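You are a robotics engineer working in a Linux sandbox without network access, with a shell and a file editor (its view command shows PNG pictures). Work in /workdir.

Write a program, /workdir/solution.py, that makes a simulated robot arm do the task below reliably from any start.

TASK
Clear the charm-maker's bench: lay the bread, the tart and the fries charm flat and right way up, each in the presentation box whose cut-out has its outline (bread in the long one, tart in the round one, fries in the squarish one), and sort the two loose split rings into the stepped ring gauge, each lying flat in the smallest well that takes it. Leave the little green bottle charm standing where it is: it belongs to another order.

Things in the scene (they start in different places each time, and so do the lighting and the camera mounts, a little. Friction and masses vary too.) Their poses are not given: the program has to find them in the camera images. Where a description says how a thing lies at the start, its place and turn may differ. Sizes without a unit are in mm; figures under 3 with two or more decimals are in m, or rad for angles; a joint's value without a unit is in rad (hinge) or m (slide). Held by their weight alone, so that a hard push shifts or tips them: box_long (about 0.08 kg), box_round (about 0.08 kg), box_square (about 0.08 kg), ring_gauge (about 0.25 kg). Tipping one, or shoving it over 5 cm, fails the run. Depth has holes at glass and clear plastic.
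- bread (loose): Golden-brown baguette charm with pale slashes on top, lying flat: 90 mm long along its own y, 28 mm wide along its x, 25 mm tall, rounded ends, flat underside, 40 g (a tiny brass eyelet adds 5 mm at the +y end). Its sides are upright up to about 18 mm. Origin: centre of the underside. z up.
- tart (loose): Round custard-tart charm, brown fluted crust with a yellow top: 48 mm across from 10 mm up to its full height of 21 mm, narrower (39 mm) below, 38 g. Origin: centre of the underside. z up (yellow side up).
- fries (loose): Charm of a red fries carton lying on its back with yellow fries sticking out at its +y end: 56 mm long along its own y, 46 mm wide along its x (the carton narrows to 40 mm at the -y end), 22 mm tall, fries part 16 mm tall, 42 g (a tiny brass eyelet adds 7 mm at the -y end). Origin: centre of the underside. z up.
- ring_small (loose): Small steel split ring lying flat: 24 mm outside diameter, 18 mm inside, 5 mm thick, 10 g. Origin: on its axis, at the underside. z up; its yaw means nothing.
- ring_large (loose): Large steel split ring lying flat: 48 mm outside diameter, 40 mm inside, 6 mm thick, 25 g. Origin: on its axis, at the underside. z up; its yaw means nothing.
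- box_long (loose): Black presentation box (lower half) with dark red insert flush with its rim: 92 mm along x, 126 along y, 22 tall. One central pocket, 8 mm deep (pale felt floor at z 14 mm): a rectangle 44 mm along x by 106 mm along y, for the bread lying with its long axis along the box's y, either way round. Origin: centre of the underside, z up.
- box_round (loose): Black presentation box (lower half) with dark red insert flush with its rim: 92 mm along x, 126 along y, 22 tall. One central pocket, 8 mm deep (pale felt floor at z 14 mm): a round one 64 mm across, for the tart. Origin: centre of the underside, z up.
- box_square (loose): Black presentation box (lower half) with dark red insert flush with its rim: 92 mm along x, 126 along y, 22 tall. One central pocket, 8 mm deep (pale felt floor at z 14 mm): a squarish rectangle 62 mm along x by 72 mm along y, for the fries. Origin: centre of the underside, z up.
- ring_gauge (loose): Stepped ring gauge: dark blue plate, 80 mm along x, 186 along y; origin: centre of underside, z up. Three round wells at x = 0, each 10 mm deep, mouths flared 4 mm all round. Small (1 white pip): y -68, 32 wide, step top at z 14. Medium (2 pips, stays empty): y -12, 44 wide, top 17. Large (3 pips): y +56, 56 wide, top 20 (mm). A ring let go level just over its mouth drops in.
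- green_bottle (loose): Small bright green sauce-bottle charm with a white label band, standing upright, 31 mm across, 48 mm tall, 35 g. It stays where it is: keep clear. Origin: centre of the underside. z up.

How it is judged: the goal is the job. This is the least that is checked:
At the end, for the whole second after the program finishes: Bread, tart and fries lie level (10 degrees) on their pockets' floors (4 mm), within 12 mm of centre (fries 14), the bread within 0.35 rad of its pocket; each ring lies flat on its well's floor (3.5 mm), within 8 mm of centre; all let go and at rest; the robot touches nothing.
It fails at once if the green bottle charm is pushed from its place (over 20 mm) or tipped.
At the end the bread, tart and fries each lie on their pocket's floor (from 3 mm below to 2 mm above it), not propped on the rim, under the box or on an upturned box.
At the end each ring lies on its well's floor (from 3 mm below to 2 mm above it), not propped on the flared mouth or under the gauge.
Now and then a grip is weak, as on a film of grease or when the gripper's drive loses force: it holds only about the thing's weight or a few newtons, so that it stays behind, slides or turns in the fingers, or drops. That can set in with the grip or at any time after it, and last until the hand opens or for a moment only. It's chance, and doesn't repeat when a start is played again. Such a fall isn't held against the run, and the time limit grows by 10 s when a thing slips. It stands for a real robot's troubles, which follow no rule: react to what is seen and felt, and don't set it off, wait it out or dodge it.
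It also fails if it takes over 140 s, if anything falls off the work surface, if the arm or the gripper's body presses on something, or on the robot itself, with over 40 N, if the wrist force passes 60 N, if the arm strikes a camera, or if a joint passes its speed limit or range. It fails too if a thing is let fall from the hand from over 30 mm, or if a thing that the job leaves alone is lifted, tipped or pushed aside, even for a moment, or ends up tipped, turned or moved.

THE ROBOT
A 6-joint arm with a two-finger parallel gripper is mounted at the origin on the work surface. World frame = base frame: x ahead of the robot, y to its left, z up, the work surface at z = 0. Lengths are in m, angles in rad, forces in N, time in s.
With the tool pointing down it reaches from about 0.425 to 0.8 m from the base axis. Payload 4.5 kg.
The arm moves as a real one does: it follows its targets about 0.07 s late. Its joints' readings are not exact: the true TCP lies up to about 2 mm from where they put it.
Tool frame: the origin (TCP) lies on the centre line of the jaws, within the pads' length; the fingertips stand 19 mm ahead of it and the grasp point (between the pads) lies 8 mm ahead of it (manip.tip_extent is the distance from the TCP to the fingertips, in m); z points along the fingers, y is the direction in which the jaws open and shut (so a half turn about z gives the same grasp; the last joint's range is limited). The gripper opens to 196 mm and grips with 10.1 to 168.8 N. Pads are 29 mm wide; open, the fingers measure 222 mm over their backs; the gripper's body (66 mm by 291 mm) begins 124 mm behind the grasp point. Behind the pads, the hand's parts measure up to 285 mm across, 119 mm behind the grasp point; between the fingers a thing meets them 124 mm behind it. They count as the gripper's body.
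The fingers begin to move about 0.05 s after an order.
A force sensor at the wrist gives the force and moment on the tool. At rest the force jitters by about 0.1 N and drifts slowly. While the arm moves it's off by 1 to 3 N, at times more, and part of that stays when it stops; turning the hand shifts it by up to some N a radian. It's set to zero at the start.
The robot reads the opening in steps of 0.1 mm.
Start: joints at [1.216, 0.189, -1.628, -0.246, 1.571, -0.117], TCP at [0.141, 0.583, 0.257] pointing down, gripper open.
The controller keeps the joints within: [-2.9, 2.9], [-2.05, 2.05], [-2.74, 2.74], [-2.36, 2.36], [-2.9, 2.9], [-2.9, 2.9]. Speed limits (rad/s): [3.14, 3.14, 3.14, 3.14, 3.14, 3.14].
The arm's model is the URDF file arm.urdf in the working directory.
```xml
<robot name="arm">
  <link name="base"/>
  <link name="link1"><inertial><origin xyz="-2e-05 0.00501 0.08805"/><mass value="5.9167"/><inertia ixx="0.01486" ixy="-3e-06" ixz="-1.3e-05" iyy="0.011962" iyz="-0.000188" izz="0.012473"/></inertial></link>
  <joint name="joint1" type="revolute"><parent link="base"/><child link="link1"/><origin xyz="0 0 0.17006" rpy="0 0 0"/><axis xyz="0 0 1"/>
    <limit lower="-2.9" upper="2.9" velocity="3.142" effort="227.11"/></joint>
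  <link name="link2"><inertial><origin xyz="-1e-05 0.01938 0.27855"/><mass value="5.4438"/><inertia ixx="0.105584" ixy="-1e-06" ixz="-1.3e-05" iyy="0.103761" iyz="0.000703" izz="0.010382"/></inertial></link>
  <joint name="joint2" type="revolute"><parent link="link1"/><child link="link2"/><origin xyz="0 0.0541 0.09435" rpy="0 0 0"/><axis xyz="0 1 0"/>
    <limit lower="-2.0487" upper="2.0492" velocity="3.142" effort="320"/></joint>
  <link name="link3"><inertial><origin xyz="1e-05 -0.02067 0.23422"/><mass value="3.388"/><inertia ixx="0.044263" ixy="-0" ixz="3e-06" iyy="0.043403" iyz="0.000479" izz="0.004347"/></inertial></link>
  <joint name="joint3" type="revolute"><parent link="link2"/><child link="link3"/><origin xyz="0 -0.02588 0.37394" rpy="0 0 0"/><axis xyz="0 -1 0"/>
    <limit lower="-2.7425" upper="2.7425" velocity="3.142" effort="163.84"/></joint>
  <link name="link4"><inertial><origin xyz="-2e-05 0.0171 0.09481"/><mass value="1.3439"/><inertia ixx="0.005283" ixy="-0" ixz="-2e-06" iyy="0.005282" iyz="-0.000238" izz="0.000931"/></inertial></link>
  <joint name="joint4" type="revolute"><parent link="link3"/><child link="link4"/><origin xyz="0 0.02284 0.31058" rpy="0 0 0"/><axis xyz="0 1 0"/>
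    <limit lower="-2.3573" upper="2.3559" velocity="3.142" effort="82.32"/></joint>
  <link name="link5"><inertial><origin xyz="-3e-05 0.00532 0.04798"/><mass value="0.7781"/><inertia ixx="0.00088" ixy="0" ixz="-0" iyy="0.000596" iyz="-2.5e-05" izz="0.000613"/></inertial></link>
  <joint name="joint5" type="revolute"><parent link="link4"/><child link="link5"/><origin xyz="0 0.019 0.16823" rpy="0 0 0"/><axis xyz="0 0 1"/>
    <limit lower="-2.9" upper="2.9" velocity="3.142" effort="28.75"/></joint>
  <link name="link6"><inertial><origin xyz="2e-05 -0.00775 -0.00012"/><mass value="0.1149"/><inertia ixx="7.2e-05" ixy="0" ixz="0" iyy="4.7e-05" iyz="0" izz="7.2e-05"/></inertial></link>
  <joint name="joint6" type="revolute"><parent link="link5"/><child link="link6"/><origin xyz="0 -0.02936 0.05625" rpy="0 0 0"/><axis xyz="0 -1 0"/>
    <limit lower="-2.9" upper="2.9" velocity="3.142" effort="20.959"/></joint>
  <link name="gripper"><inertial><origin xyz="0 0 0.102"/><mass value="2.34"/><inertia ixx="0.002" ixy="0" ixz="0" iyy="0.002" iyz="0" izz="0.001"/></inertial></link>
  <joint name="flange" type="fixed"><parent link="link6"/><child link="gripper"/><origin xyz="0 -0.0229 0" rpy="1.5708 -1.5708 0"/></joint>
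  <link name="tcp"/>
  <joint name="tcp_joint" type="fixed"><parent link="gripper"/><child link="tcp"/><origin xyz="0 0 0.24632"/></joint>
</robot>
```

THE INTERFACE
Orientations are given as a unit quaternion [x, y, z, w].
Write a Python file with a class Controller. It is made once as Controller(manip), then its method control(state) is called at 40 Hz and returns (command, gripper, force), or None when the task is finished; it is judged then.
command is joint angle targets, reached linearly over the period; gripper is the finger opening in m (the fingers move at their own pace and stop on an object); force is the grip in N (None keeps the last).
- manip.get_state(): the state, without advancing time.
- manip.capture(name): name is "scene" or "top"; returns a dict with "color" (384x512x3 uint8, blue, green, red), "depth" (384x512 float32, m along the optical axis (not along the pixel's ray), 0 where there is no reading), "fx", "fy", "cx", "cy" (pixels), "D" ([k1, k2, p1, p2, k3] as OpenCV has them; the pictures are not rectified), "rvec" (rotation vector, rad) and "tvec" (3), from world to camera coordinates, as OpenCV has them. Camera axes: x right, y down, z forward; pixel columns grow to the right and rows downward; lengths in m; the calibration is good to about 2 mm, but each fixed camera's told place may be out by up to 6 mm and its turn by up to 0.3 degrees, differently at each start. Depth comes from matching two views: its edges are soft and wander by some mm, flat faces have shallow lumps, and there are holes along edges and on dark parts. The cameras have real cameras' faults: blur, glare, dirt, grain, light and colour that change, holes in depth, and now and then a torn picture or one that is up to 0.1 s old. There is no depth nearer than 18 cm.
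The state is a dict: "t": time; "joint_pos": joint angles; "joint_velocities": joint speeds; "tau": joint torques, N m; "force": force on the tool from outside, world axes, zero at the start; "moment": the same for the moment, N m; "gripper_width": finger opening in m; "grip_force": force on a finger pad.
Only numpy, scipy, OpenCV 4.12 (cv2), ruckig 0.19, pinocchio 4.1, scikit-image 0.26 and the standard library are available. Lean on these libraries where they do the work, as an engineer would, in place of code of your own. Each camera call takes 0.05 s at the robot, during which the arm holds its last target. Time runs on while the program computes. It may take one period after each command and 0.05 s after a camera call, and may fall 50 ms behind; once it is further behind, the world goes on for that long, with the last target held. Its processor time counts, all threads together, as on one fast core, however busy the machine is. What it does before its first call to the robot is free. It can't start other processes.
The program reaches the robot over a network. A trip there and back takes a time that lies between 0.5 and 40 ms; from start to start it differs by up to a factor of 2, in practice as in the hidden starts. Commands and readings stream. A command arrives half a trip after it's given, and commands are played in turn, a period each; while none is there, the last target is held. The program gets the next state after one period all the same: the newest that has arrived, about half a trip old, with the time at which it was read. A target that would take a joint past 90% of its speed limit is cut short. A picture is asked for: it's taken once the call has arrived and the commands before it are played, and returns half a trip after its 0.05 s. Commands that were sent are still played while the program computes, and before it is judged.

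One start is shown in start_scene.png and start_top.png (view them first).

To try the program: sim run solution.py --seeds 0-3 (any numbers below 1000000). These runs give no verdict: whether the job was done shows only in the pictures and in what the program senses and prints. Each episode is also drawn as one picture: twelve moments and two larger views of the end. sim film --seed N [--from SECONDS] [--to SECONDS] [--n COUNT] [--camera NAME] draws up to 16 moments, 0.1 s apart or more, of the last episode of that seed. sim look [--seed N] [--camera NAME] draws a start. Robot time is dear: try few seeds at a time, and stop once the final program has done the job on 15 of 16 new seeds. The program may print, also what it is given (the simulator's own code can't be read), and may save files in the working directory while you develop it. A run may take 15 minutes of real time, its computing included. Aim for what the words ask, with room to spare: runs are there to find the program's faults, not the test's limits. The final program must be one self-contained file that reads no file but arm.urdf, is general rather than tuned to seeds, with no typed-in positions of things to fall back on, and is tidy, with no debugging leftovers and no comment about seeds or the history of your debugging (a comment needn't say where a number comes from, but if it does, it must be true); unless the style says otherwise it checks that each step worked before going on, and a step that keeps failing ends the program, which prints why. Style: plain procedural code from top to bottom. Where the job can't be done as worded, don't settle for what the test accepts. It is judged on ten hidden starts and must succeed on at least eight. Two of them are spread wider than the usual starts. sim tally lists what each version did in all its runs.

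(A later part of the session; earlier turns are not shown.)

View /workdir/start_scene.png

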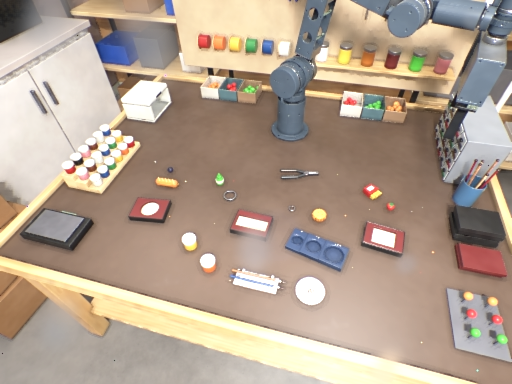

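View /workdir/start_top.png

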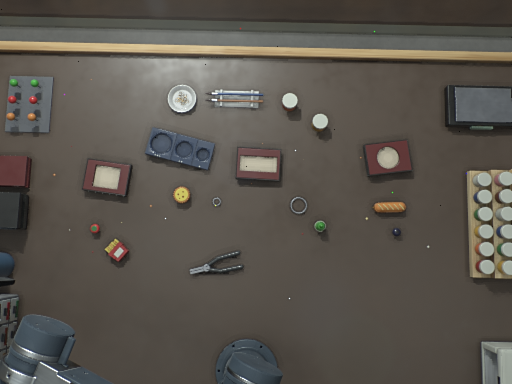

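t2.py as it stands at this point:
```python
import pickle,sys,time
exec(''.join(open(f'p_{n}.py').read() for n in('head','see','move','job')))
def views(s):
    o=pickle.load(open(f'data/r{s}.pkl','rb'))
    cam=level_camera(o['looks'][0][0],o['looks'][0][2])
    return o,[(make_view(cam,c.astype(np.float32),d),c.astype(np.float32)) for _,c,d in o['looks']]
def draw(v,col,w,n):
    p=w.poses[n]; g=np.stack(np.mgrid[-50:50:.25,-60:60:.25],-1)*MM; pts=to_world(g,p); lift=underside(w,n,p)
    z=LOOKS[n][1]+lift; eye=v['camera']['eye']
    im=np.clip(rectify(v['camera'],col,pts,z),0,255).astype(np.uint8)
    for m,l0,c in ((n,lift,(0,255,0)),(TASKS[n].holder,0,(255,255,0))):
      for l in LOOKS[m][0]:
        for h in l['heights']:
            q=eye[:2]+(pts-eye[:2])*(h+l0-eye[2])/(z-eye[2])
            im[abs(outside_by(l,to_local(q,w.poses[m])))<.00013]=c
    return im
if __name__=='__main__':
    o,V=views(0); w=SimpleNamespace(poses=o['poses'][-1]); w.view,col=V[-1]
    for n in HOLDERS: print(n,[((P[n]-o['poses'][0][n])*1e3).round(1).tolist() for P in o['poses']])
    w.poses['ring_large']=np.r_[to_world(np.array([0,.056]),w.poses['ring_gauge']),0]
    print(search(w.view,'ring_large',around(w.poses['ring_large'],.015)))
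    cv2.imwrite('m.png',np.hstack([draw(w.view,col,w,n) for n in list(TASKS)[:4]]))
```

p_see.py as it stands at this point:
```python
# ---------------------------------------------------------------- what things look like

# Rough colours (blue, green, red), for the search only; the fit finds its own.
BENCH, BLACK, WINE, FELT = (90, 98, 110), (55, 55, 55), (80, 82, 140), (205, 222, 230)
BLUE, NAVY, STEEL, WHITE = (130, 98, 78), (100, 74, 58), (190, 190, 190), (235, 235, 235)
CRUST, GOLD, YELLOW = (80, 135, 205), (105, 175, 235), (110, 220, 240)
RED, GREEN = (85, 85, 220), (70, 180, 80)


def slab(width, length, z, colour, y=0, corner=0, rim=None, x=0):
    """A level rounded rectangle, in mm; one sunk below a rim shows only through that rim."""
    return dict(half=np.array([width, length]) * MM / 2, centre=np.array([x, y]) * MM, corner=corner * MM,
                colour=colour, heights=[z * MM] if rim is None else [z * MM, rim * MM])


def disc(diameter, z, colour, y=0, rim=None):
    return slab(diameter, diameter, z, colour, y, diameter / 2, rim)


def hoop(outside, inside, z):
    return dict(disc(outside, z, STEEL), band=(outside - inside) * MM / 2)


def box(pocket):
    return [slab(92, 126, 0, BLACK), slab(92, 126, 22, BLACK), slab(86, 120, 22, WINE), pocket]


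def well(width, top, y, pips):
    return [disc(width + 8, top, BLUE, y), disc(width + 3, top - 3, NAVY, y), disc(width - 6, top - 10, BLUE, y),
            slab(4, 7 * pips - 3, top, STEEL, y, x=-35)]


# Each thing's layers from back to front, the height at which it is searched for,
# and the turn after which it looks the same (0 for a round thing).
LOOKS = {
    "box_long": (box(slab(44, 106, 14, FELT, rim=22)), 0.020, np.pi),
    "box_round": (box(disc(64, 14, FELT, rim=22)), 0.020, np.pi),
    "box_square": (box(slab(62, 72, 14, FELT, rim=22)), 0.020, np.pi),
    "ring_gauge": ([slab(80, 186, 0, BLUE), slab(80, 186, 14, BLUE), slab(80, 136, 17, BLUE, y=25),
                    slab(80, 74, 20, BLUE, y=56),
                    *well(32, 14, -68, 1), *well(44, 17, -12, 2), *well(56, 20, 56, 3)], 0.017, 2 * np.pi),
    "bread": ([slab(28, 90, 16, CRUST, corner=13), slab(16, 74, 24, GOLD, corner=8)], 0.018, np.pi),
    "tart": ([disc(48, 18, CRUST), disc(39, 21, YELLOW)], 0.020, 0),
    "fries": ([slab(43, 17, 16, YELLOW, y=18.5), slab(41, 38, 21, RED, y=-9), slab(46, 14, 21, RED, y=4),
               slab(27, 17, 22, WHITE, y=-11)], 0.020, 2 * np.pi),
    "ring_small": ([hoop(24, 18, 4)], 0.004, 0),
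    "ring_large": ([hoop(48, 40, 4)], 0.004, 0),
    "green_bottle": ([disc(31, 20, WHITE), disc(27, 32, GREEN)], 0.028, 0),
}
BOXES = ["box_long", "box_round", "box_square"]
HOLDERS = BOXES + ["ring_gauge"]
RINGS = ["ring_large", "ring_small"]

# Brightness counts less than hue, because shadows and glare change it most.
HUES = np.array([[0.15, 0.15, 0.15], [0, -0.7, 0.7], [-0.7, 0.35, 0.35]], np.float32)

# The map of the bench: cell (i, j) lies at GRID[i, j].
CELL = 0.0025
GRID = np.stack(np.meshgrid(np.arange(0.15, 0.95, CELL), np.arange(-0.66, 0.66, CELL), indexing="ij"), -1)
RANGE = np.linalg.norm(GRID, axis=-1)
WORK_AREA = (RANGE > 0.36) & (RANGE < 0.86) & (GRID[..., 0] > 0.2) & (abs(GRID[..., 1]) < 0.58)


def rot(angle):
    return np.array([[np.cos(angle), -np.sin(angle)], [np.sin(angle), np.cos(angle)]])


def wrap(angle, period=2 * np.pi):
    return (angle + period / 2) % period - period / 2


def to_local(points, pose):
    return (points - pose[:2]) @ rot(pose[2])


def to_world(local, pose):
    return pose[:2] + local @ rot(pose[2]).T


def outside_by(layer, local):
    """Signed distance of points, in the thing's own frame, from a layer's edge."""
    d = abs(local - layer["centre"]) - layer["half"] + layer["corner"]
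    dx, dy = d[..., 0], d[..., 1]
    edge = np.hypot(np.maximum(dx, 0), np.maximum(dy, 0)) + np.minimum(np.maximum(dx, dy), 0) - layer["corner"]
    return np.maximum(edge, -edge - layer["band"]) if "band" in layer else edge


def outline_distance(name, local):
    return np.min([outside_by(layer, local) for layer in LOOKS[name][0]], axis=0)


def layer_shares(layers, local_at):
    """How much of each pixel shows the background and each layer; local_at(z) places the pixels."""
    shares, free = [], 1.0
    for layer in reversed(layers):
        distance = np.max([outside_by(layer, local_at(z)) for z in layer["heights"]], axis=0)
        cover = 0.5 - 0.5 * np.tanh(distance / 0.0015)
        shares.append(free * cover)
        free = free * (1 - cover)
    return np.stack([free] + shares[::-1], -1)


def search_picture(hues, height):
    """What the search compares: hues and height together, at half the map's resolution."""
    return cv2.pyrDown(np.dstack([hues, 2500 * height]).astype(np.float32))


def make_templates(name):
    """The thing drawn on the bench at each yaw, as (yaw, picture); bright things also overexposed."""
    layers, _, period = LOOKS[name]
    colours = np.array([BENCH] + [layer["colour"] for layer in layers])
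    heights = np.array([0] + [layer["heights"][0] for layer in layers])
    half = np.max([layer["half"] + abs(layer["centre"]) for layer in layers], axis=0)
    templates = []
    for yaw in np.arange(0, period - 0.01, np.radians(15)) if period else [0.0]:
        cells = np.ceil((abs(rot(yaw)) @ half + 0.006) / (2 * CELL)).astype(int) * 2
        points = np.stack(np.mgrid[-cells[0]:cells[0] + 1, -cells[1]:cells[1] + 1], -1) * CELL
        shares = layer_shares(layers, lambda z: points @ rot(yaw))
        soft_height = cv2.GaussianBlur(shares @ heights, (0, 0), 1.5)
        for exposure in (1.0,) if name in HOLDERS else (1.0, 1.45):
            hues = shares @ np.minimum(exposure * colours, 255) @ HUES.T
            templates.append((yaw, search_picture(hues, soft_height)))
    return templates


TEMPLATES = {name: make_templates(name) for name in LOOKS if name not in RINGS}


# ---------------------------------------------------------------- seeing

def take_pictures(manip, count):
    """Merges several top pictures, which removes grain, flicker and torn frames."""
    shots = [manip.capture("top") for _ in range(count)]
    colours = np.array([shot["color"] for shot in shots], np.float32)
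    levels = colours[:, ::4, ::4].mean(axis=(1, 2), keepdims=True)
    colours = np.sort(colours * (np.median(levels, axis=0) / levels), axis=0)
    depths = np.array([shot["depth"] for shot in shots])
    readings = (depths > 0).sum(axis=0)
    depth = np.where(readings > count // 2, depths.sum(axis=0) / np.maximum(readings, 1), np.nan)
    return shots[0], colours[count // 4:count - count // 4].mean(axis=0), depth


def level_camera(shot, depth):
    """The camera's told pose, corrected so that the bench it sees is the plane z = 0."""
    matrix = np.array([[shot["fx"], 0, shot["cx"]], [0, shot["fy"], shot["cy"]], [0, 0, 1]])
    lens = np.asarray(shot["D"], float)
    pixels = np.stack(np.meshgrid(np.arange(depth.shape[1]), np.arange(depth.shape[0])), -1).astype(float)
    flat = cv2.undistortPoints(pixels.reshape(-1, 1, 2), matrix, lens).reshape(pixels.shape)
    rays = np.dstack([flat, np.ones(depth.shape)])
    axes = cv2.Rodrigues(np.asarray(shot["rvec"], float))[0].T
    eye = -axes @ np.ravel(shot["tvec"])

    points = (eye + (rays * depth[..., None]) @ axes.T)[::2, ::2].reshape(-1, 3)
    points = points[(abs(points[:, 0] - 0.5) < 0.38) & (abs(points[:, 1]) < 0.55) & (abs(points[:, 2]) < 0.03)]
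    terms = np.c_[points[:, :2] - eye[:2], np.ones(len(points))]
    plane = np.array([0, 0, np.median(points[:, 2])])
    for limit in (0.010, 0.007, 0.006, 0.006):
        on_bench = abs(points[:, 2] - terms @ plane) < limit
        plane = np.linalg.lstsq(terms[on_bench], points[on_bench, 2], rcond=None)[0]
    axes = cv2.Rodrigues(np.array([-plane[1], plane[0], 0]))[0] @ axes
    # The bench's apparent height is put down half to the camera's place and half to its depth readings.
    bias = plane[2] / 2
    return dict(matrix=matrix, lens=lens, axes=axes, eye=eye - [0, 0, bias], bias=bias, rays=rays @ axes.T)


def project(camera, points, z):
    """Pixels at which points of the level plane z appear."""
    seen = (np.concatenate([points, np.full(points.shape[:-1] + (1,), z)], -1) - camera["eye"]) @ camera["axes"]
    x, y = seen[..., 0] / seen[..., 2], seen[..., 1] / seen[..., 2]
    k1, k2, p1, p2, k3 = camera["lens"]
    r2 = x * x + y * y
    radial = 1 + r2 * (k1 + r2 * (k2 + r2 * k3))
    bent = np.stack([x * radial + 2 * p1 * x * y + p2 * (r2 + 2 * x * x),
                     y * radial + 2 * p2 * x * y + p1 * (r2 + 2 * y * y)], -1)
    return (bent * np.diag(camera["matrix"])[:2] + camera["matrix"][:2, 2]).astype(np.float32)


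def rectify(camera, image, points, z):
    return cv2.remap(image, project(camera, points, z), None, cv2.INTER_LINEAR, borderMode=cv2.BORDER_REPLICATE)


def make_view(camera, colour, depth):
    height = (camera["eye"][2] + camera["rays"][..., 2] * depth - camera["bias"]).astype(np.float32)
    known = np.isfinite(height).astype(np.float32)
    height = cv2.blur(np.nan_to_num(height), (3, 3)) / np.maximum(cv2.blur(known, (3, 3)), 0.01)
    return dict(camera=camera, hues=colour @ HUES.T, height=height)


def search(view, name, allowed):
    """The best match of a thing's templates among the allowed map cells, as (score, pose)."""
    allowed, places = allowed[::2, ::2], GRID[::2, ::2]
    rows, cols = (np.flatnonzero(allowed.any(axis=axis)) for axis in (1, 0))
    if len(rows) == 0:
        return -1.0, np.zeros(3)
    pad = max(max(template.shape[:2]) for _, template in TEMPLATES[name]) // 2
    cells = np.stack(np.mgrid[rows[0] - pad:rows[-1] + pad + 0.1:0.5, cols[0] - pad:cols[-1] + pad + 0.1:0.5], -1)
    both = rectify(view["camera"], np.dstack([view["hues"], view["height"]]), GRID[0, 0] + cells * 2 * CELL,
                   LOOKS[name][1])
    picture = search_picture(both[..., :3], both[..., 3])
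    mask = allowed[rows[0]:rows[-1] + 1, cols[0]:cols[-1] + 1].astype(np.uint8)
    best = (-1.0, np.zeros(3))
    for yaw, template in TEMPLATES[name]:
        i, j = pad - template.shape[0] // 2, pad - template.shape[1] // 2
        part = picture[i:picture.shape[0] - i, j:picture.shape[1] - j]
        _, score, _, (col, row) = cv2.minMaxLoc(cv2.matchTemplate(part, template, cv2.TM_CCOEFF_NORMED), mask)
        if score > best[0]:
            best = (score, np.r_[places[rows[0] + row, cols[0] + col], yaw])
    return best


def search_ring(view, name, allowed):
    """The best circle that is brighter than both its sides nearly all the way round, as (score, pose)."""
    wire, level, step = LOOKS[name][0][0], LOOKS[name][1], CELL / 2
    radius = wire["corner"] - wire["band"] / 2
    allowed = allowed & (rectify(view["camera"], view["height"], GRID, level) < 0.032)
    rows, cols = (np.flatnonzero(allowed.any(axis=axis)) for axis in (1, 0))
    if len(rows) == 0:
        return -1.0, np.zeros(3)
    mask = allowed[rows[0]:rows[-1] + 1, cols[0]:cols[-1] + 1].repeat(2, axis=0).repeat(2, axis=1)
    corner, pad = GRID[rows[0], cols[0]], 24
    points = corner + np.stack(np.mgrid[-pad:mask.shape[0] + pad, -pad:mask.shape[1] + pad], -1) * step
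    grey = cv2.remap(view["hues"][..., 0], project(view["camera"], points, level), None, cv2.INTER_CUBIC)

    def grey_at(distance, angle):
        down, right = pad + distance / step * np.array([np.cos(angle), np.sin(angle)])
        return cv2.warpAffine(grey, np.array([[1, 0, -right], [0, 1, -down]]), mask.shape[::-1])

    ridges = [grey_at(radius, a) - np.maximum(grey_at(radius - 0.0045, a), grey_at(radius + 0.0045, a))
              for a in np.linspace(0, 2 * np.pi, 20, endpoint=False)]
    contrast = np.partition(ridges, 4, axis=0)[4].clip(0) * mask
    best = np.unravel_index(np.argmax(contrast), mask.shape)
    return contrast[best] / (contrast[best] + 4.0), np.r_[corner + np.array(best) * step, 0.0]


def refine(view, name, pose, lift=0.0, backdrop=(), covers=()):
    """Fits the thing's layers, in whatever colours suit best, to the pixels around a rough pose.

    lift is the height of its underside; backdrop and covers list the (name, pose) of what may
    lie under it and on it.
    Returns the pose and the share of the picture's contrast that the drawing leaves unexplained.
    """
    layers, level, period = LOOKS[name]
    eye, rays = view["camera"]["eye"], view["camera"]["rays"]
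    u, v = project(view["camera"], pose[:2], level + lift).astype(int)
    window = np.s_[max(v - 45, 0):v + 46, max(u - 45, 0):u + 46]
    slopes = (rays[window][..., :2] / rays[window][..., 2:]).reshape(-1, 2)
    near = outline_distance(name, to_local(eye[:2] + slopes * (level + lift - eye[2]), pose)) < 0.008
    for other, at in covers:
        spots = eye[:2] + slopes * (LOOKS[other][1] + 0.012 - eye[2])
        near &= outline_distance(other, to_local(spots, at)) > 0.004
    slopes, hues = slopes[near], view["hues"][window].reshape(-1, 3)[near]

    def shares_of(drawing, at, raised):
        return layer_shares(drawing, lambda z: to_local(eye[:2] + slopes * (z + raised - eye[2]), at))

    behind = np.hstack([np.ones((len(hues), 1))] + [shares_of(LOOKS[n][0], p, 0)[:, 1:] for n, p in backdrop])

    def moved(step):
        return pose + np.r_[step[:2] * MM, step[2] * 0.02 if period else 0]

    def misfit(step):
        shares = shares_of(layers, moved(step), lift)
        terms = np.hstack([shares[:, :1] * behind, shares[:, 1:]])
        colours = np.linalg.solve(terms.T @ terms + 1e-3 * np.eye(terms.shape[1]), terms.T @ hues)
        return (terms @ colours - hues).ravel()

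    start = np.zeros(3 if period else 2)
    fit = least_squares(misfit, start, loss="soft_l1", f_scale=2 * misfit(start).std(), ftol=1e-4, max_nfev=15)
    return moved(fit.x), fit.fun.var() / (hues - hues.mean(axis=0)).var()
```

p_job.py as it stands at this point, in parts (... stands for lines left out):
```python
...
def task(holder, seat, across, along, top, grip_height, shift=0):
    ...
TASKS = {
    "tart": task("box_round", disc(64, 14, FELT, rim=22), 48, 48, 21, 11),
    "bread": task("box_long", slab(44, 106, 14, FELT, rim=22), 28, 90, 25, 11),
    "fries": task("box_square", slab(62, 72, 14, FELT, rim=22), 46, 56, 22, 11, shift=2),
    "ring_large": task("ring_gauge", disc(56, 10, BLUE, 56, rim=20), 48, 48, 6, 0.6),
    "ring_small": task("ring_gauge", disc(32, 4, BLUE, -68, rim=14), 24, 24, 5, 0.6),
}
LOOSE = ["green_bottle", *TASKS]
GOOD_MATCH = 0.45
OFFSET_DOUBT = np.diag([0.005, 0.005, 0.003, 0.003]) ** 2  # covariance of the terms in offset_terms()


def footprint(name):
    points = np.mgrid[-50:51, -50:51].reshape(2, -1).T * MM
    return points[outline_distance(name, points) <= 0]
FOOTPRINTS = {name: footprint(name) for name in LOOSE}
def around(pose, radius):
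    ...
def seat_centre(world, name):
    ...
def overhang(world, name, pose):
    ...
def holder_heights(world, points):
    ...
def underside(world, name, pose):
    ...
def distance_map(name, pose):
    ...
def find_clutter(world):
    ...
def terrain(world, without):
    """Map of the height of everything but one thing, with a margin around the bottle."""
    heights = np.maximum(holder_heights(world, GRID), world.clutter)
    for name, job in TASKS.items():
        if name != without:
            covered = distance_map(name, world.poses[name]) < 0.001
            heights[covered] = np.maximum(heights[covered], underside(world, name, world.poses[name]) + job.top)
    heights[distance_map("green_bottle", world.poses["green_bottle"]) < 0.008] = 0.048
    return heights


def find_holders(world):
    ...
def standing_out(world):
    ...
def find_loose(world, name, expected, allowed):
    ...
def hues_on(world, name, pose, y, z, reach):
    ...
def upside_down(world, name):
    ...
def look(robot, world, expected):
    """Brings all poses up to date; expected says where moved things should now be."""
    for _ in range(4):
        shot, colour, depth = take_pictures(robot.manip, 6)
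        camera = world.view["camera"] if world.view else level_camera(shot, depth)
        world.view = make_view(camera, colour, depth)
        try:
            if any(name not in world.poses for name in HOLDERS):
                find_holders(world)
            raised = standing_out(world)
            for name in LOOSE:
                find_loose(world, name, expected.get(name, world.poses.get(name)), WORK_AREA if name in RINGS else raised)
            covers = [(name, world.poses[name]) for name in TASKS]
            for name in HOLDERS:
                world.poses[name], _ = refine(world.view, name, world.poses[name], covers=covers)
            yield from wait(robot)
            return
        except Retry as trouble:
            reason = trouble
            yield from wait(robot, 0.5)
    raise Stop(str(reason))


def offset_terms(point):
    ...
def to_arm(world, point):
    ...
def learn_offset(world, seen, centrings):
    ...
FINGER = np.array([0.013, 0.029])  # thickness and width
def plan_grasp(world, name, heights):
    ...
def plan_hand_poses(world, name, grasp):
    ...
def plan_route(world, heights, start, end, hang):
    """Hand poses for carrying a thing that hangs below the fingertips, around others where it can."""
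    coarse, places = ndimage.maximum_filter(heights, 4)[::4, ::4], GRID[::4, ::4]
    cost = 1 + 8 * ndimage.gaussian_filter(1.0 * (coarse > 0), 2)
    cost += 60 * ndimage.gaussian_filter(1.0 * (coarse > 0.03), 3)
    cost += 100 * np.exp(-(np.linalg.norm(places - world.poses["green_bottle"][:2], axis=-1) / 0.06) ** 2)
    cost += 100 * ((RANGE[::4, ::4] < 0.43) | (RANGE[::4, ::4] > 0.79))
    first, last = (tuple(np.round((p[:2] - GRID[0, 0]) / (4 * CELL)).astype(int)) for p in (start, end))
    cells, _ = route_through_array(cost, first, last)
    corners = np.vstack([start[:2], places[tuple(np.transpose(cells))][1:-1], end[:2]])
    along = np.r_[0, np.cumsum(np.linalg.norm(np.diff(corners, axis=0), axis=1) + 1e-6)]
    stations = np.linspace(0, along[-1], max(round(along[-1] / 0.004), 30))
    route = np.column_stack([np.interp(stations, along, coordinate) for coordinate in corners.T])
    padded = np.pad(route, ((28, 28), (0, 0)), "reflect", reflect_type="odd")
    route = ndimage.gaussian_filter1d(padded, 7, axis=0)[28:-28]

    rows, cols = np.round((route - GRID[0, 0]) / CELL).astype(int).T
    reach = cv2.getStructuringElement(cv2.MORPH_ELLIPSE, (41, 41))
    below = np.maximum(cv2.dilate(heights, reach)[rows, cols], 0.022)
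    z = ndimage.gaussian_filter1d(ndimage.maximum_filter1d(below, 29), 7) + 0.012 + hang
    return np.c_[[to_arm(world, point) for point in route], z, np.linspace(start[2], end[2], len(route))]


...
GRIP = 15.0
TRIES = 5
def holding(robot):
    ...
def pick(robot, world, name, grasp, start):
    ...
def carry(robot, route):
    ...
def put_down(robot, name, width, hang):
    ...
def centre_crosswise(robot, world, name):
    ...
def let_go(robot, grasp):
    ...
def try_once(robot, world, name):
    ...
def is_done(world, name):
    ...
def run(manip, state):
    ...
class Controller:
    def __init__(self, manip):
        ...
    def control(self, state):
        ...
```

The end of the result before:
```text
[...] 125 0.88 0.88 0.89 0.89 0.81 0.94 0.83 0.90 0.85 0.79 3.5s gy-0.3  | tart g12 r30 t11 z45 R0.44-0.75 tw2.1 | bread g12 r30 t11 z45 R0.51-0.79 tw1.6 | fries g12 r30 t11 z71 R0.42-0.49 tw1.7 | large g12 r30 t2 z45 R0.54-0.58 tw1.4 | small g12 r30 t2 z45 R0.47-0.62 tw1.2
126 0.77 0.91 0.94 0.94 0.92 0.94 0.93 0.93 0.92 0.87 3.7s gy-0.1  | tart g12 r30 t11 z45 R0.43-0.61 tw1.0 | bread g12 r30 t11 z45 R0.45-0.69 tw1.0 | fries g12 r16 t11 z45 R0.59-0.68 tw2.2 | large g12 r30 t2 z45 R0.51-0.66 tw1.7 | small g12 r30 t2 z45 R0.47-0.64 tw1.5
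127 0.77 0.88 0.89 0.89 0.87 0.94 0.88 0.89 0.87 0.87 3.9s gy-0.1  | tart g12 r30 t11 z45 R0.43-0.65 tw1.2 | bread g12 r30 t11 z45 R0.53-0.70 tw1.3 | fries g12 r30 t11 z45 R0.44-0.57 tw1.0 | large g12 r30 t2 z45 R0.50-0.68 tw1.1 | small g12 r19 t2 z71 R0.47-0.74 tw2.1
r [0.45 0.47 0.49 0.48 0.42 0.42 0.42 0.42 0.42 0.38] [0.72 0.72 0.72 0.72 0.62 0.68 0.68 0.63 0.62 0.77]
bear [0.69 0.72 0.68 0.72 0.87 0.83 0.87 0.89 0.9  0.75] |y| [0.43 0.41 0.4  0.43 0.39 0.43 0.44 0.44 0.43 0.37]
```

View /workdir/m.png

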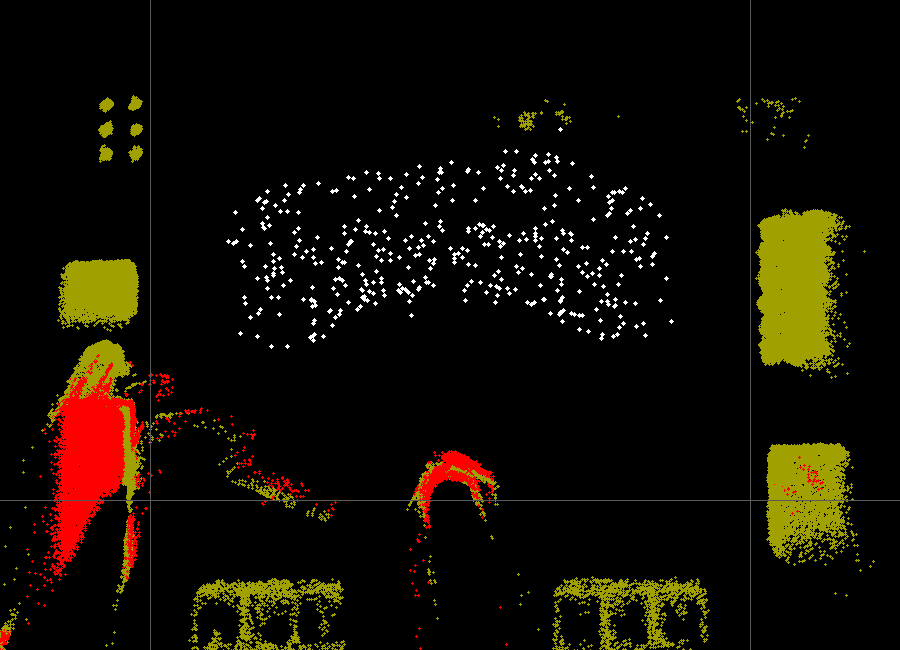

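```bash
cd /workdir; cat > t8.py <<'E'
from t2 import *
class M:
    def __init__(s,l): s.l=l; s.i=0
    def capture(s,n): s.i+=1; return s.l[(s.i-1)%len(s.l)]
rows=[]
for s in map(int,sys.argv[1:]):
    o=pickle.load(open(f'data/s{s}.pkl','rb'))
    shot,col,dep=take_pictures(M(o['top']),6); cam=level_camera(shot,dep); v=make_view(cam,col,dep)
    z=cv2.applyColorMap((np.clip((v['height']+.01)/.05,0,1)*255).astype(np.uint8),cv2.COLORMAP_TURBO); z[np.isnan(dep)]=0
    rows.append(cv2.resize(np.hstack([np.clip(col,0,255).astype(np.uint8)[70:280,50:460],z[70:280,50:460]]),None,fx=2.4,fy=2.4,interpolation=cv2.INTER_CUBIC))
    print(s,search(v,'ring_gauge',WORK_AREA),search(v,'green_bottle',WORK_AREA))
cv2.imwrite('m.png',np.vstack(rows))
E
python3 t8.py 108 110 123
```

View /workdir/m.png

```text
108 (0.8378262519836426, array([0.515     , 0.2       , 6.02138592])) (0.594333827495575, array([ 0.25, -0.33,  0.  ]))
110 (0.5683209896087646, array([ 0.48      , -0.31      ,  3.40339204])) (0.8823063969612122, array([0.4 , 0.07, 0.  ]))
123 (0.7396811246871948, array([0.575, 0.325, 0.   ])) (0.8548701405525208, array([0.45, 0.35, 0.  ]))
```

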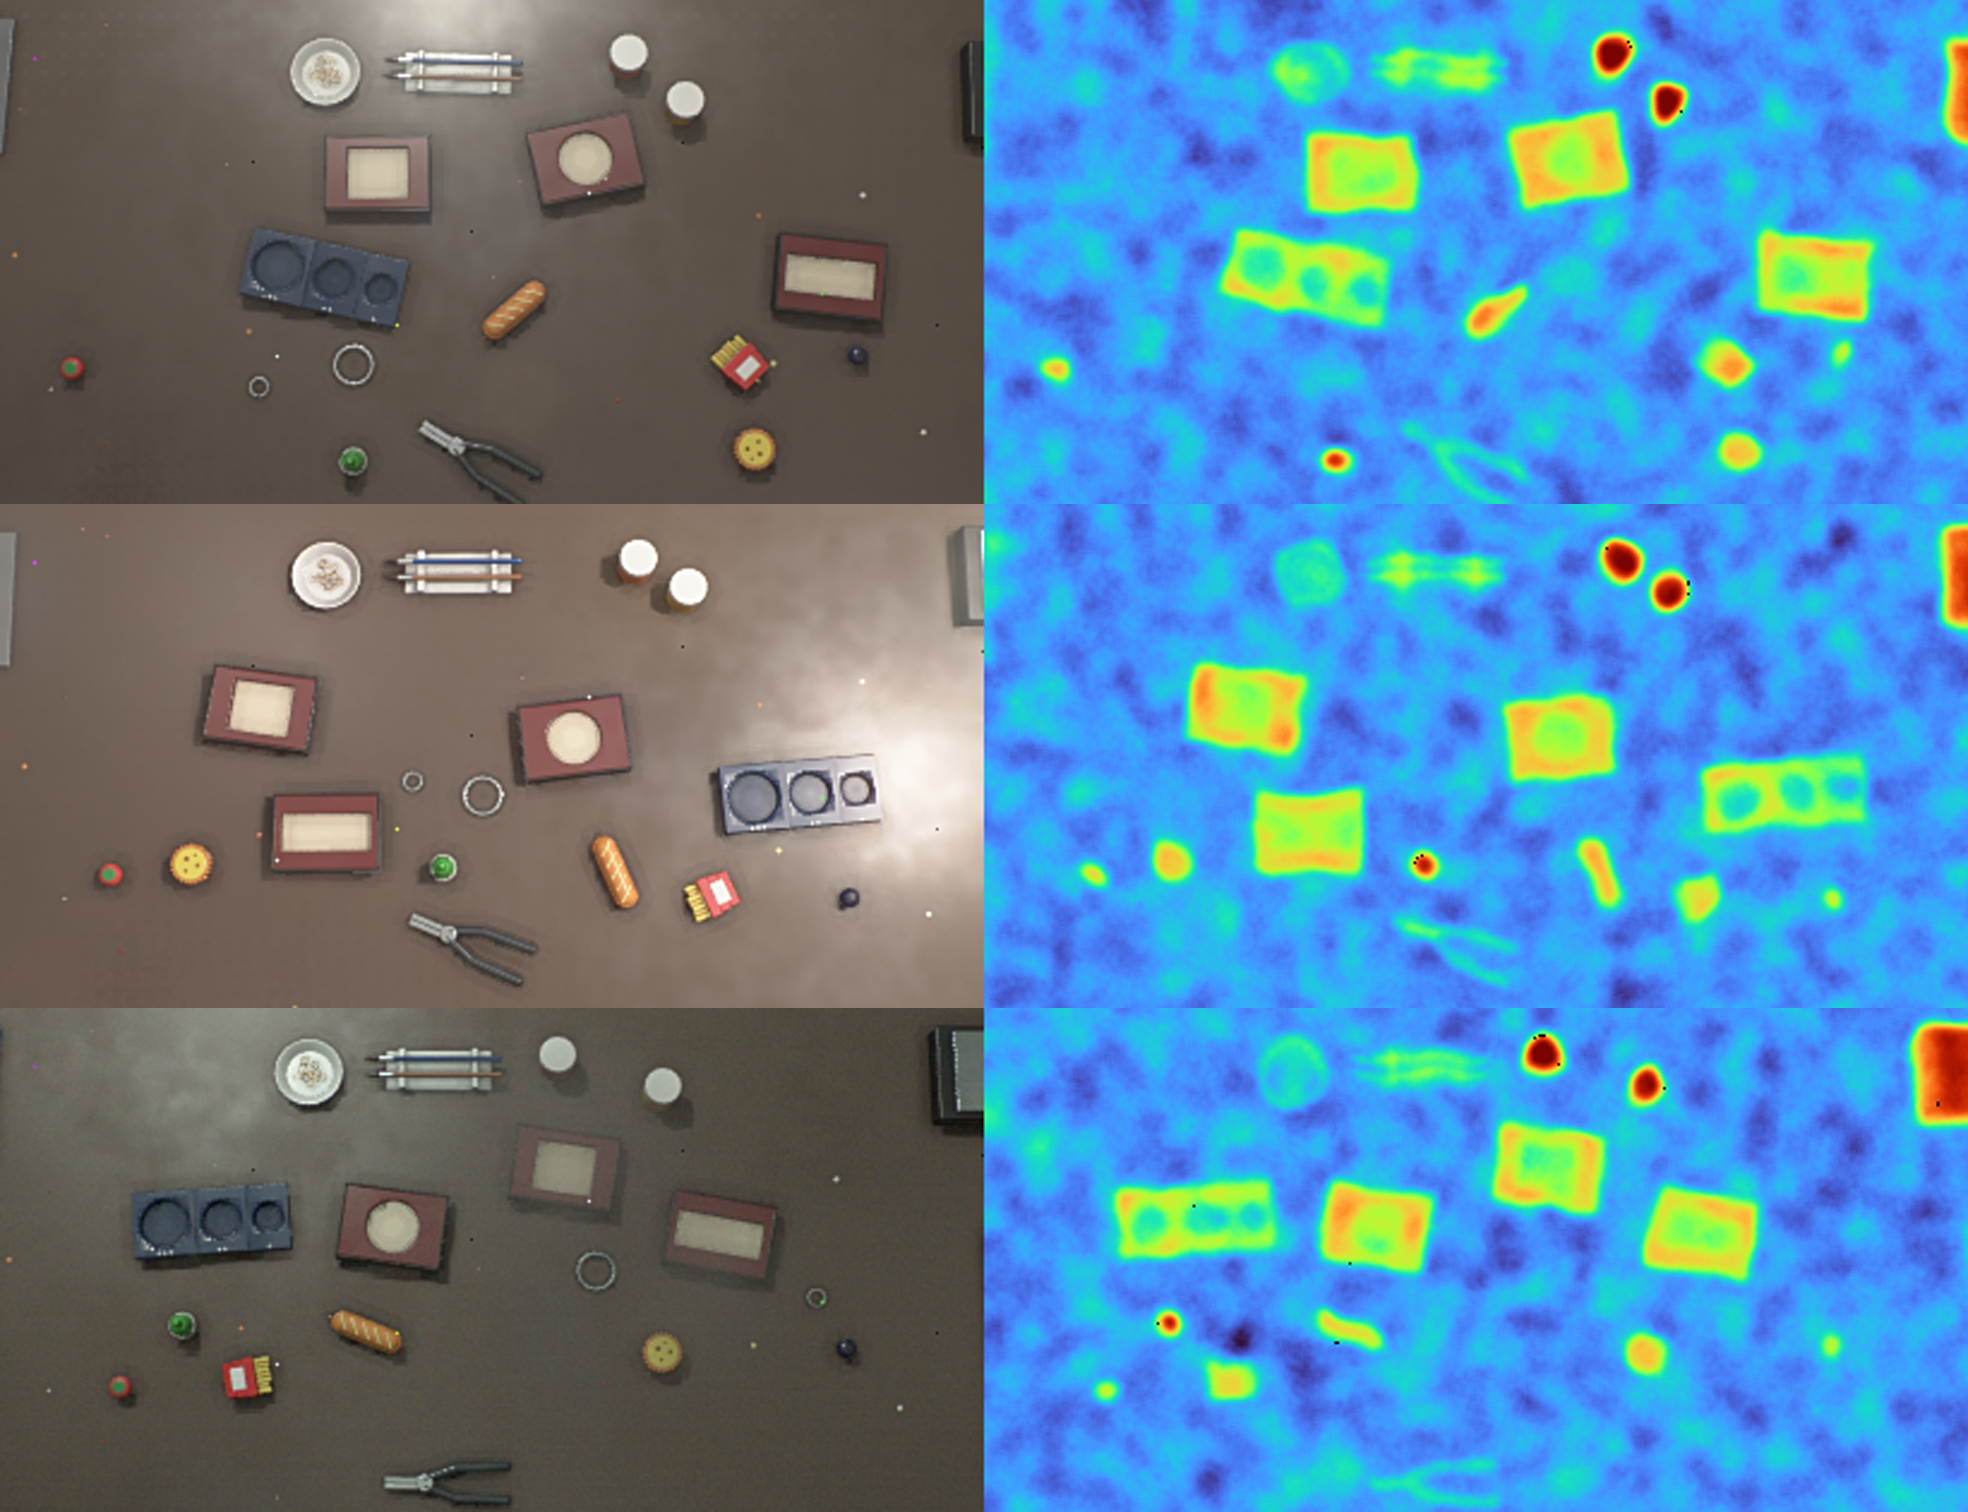

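```bash
cd /workdir; python3 - <<'E'
s=open('p_see.py').read()
s=s.replace('np.arange(0.15, 0.95, CELL)','np.arange(0.10, 0.95, CELL)').replace('(RANGE > 0.36) & (RANGE < 0.86) & (GRID[..., 0] > 0.2)','(RANGE > 0.22) & (RANGE < 0.86) & (GRID[..., 0] > 0.16)')
s=s.replace('''def search_picture(hues, height):
    """What the search compares: hues and height together, at half the map's resolution."""
    return cv2.pyrDown(np.dstack([hues, 2500 * height]).astype(np.float32))''','''def search_picture(name, hues, height):
    """What the search compares, at half the map's resolution; holders are big enough for height alone."""
    return cv2.pyrDown((height if name in HOLDERS else np.dstack([hues, 2500 * height])).astype(np.float32))''')
s=s.replace('search_picture(hues, soft','search_picture(name, hues, soft').replace('search_picture(both','search_picture(name, both')
s=s.replace('''        terms = np.hstack([shares[:, :1] * behind, shares[:, 1:]])''','''        terms = np.hstack([shares[:, :1] * behind, shares[:, 1:], glare])''')
s=s.replace('''
    def moved(step)''','''    glare = 50 * (slopes - slopes.mean(axis=0))  # light that grows steadily across the thing

    def moved(step)''')
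open('p_see.py','w').write(s)
s=open('p_job.py').read()
s=s.replace('''LOOSE = ["green_bottle", *TASKS]
''','''BOTTLE = "green_bottle"
LOOSE = [*TASKS, BOTTLE]
''').replace('world.poses["green_bottle"]','world.poses[BOTTLE]').replace('distance_map("green_bottle"','distance_map(BOTTLE')
s=s.replace('''            for name in LOOSE:
                find_loose''','''            for name in TASKS if BOTTLE in world.poses else LOOSE:
                find_loose''')
open('p_job.py','w').write(s)
E
cat > t9.py <<'E'
from t2 import *
import glob
class M:
    def __init__(s,l): s.l=l; s.i=0
    def capture(s,n): s.i+=1; return s.l[(s.i-1)%len(s.l)]
for s in (list(range(16))+list(range(100,128)))[int(sys.argv[1])::4]:
    o=pickle.load(open(f'data/s{s}.pkl','rb'))
    shot,col,dep=take_pictures(M(o['top']),6); cam=level_camera(shot,dep); v=make_view(cam,col,dep)
    sc,p=search(v,'ring_gauge',WORK_AREA); al=WORK_AREA&~around(p,.08); l='%3d gauge %.2f/%.2f'%(s,sc,search(v,'ring_gauge',al)[0])
    f=[refine(v,'ring_gauge',p+[0,0,t]) for t in (0,np.pi)]; f.sort(key=lambda x:x[1]); l+=' m %.2f %.2f yaw %5.2f re %.1f |'%(f[0][1],f[1][1],wrap(f[0][0][2]),1e3*np.linalg.norm((refine(v,'ring_gauge',f[0][0])[0]-f[0][0])[:2]))
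    for n in BOXES:
        sc,p=search(v,n,al); al&=~around(p,.08); m=[refine(v,k,p)[1] for k in BOXES]; l+=' %.2f %d(%.2f %.2f)'%(sc,np.argmin(m),*sorted(m)[:2])
    print(l,'next %.2f'%search(v,n,al)[0],flush=True)
E
export OMP_NUM_THREADS=1; (for i in 0 1 2 3; do python3 t9.py $i & done; wait) | sort -n
```

```text
  0 gauge 0.90/0.72 m 0.18 0.30 yaw -0.20 re 0.1 | 0.94 0(0.03 0.46) 0.95 2(0.07 0.23) 0.92 1(0.04 0.27) next 0.58
  1 gauge 0.88/0.74 m 0.16 0.27 yaw -0.03 re 0.0 | 0.95 0(0.03 0.46) 0.92 1(0.04 0.27) 0.93 2(0.04 0.19) next 0.60
  2 gauge 0.86/0.74 m 0.23 0.33 yaw  0.08 re 0.1 | 0.94 1(0.06 0.27) 0.95 2(0.07 0.18) 0.92 0(0.06 0.47) next 0.63
  3 gauge 0.94/0.72 m 0.19 0.30 yaw  0.28 re 0.0 | 0.94 1(0.07 0.27) 0.93 2(0.06 0.18) 0.88 0(0.06 0.49) next 0.57
  4 gauge 0.84/0.73 m 0.14 0.27 yaw -0.09 re 0.3 | 0.94 0(0.08 0.48) 0.96 1(0.03 0.25) 0.93 2(0.04 0.19) next 0.63
  5 gauge 0.89/0.72 m 0.16 0.29 yaw  0.20 re 0.1 | 0.94 1(0.04 0.28) 0.90 2(0.02 0.21) 0.90 0(0.04 0.49) next 0.67
  6 gauge 0.87/0.69 m 0.20 0.30 yaw  0.17 re 0.0 | 0.91 2(0.06 0.21) 0.94 1(0.08 0.30) 0.90 0(0.06 0.46) next 0.69
  7 gauge 0.85/0.71 m 0.19 0.36 yaw  0.03 re 0.1 | 0.93 0(0.06 0.46) 0.95 1(0.08 0.28) 0.90 2(0.04 0.20) next 0.66
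  8 gauge 0.91/0.70 m 0.18 0.33 yaw -0.05 re 0.1 | 0.93 0(0.04 0.44) 0.93 2(0.04 0.18) 0.89 1(0.05 0.26) next 0.73
  9 gauge 0.89/0.74 m 0.17 0.25 yaw  0.17 re 0.1 | 0.94 0(0.06 0.54) 0.96 1(0.06 0.28) 0.95 2(0.12 0.36) next 0.54
 10 gauge 0.93/0.72 m 0.17 0.30 yaw  0.25 re 0.0 | 0.95 0(0.03 0.47) 0.94 1(0.04 0.27) 0.91 2(0.03 0.19) next 0.57
 11 gauge 0.93/0.75 m 0.16 0.27 yaw  0.17 re 0.0 | 0.95 0(0.05 0.52) 0.96 1(0.04 0.24) 0.89 2(0.04 0.23) next 0.62
 12 gauge 0.85/0.78 m 0.18 0.29 yaw -0.04 re 0.1 | 0.94 1(0.09 0.26) 0.93 2(0.06 0.18) 0.90 0(0.04 0.48) next 0.64
 13 gauge 0.87/0.74 m 0.32 0.46 yaw -0.06 re 0.0 | 0.93 0(0.04 0.45) 0.94 1(0.06 0.27) 0.93 2(0.07 0.19) next 0.68
 14 gauge 0.85/0.73 m 0.20 0.36 yaw  0.00 re 0.0 | 0.94 0(0.05 0.42) 0.96 2(0.07 0.18) 0.92 1(0.06 0.27) next 0.65
 15 gauge 0.92/0.69 m 0.17 0.32 yaw  0.23 re 0.1 | 0.95 0(0.06 0.41) 0.94 2(0.06 0.18) 0.90 1(0.10 0.26) next 0.63
100 gauge 0.87/0.72 m 0.24 0.33 yaw  0.02 re 0.1 | 0.95 0(0.06 0.45) 0.94 1(0.04 0.24) 0.94 2(0.05 0.18) next 0.65
101 gauge 0.88/0.75 m 0.14 0.28 yaw  0.04 re 0.1 | 0.89 1(0.05 0.26) 0.89 2(0.04 0.19) 0.83 0(0.03 0.46) next 0.67
102 gauge 0.91/0.68 m 0.19 0.35 yaw  0.30 re 0.0 | 0.92 0(0.06 0.43) 0.93 1(0.05 0.27) 0.90 2(0.11 0.20) next 0.74
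103 gauge 0.94/0.77 m 0.17 0.27 yaw -0.23 re 0.1 | 0.94 0(0.05 0.41) 0.95 2(0.04 0.20) 0.92 1(0.06 0.27) next 0.56
104 gauge 0.86/0.66 m 0.13 0.27 yaw -0.01 re 0.0 | 0.93 0(0.04 0.44) 0.96 1(0.04 0.24) 0.92 2(0.04 0.18) next 0.63
105 gauge 0.81/0.72 m 0.23 0.35 yaw  0.00 re 0.0 | 0.94 2(0.17 0.23) 0.91 0(0.06 0.47) 0.89 1(0.05 0.24) next 0.59
106 gauge 0.91/0.73 m 0.15 0.26 yaw -0.27 re 0.0 | 0.93 2(0.04 0.18) 0.95 1(0.05 0.27) 0.88 0(0.03 0.43) next 0.64
107 gauge 0.92/0.72 m 0.18 0.30 yaw  0.29 re 0.1 | 0.94 1(0.04 0.25) 0.94 2(0.06 0.20) 0.91 0(0.04 0.44) next 0.64
108 gauge 0.87/0.71 m 0.24 0.37 yaw -0.19 re 0.0 | 0.94 1(0.07 0.26) 0.92 2(0.07 0.16) 0.86 0(0.05 0.47) next 0.66
109 gauge 0.93/0.74 m 0.16 0.29 yaw  0.18 re 0.1 | 0.92 0(0.04 0.47) 0.94 1(0.05 0.26) 0.93 2(0.03 0.20) next 0.62
110 gauge 0.83/0.70 m 0.21 0.49 yaw  0.09 re 0.1 | 0.92 0(0.05 0.45) 0.93 1(0.05 0.26) 0.90 2(0.06 0.18) next 0.65
111 gauge 0.95/0.70 m 0.21 0.34 yaw  0.26 re 0.0 | 0.94 1(0.04 0.24) 0.94 2(0.06 0.17) 0.87 0(0.05 0.43) next 0.57
112 gauge 0.88/0.75 m 0.26 0.41 yaw  0.00 re 0.0 | 0.94 0(0.07 0.45) 0.94 2(0.07 0.21) 0.91 1(0.06 0.26) next 0.69
113 gauge 0.84/0.75 m 0.14 0.26 yaw  0.13 re 0.2 | 0.89 0(0.04 0.46) 0.91 1(0.03 0.24) 0.90 2(0.04 0.22) next 0.65
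114 gauge 0.92/0.69 m 0.23 0.42 yaw  0.29 re 0.0 | 0.91 2(0.06 0.18) 0.91 1(0.07 0.26) 0.87 0(0.06 0.43) next 0.62
115 gauge 0.83/0.74 m 0.29 0.45 yaw  0.10 re 0.0 | 0.95 0(0.11 0.46) 0.95 2(0.08 0.22) 0.91 1(0.09 0.29) next 0.71
116 gauge 0.86/0.75 m 0.20 0.33 yaw -0.13 re 0.2 | 0.93 2(0.04 0.22) 0.91 1(0.04 0.26) 0.90 0(0.03 0.48) next 0.64
117 gauge 0.91/0.67 m 0.18 0.34 yaw  0.20 re 0.1 | 0.89 2(0.08 0.20) 0.90 1(0.07 0.28) 0.85 0(0.07 0.46) next 0.63
118 gauge 0.85/0.72 m 0.15 0.22 yaw  0.07 re 0.1 | 0.95 0(0.02 0.49) 0.95 1(0.04 0.24) 0.93 2(0.03 0.26) next 0.66
119 gauge 0.83/0.70 m 0.14 0.27 yaw -0.08 re 0.1 | 0.94 0(0.03 0.48) 0.96 1(0.03 0.25) 0.94 2(0.04 0.23) next 0.59
120 gauge 0.85/0.74 m 0.24 0.36 yaw -0.09 re 0.4 | 0.92 0(0.06 0.50) 0.94 1(0.06 0.27) 0.94 2(0.04 0.21) next 0.63
121 gauge 0.85/0.66 m 0.24 0.37 yaw  0.05 re 0.1 | 0.92 0(0.09 0.44) 0.92 1(0.07 0.25) 0.92 2(0.06 0.19) next 0.67
122 gauge 0.89/0.74 m 0.22 0.41 yaw -0.00 re 0.2 | 0.94 1(0.07 0.26) 0.91 2(0.04 0.19) 0.87 0(0.06 0.40) next 0.62
123 gauge 0.82/0.68 m 0.30 0.49 yaw  0.08 re 0.2 | 0.93 0(0.06 0.47) 0.95 1(0.08 0.29) 0.91 2(0.09 0.21) next 0.58
124 gauge 0.91/0.71 m 0.15 0.30 yaw -0.00 re 0.0 | 0.94 2(0.08 0.19) 0.93 1(0.04 0.25) 0.89 0(0.04 0.44) next 0.60
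125 gauge 0.92/0.69 m 0.23 0.34 yaw -0.27 re 0.0 | 0.93 1(0.04 0.25) 0.93 2(0.04 0.17) 0.91 0(0.04 0.44) next 0.72
126 gauge 0.88/0.77 m 0.22 0.43 yaw -0.13 re 0.1 | 0.96 0(0.07 0.42) 0.96 2(0.04 0.22) 0.94 1(0.06 0.27) next 0.68
127 gauge 0.87/0.72 m 0.16 0.31 yaw -0.12 re 0.2 | 0.93 0(0.04 0.42) 0.96 1(0.07 0.25) 0.93 2(0.05 0.18) next 0.67
```

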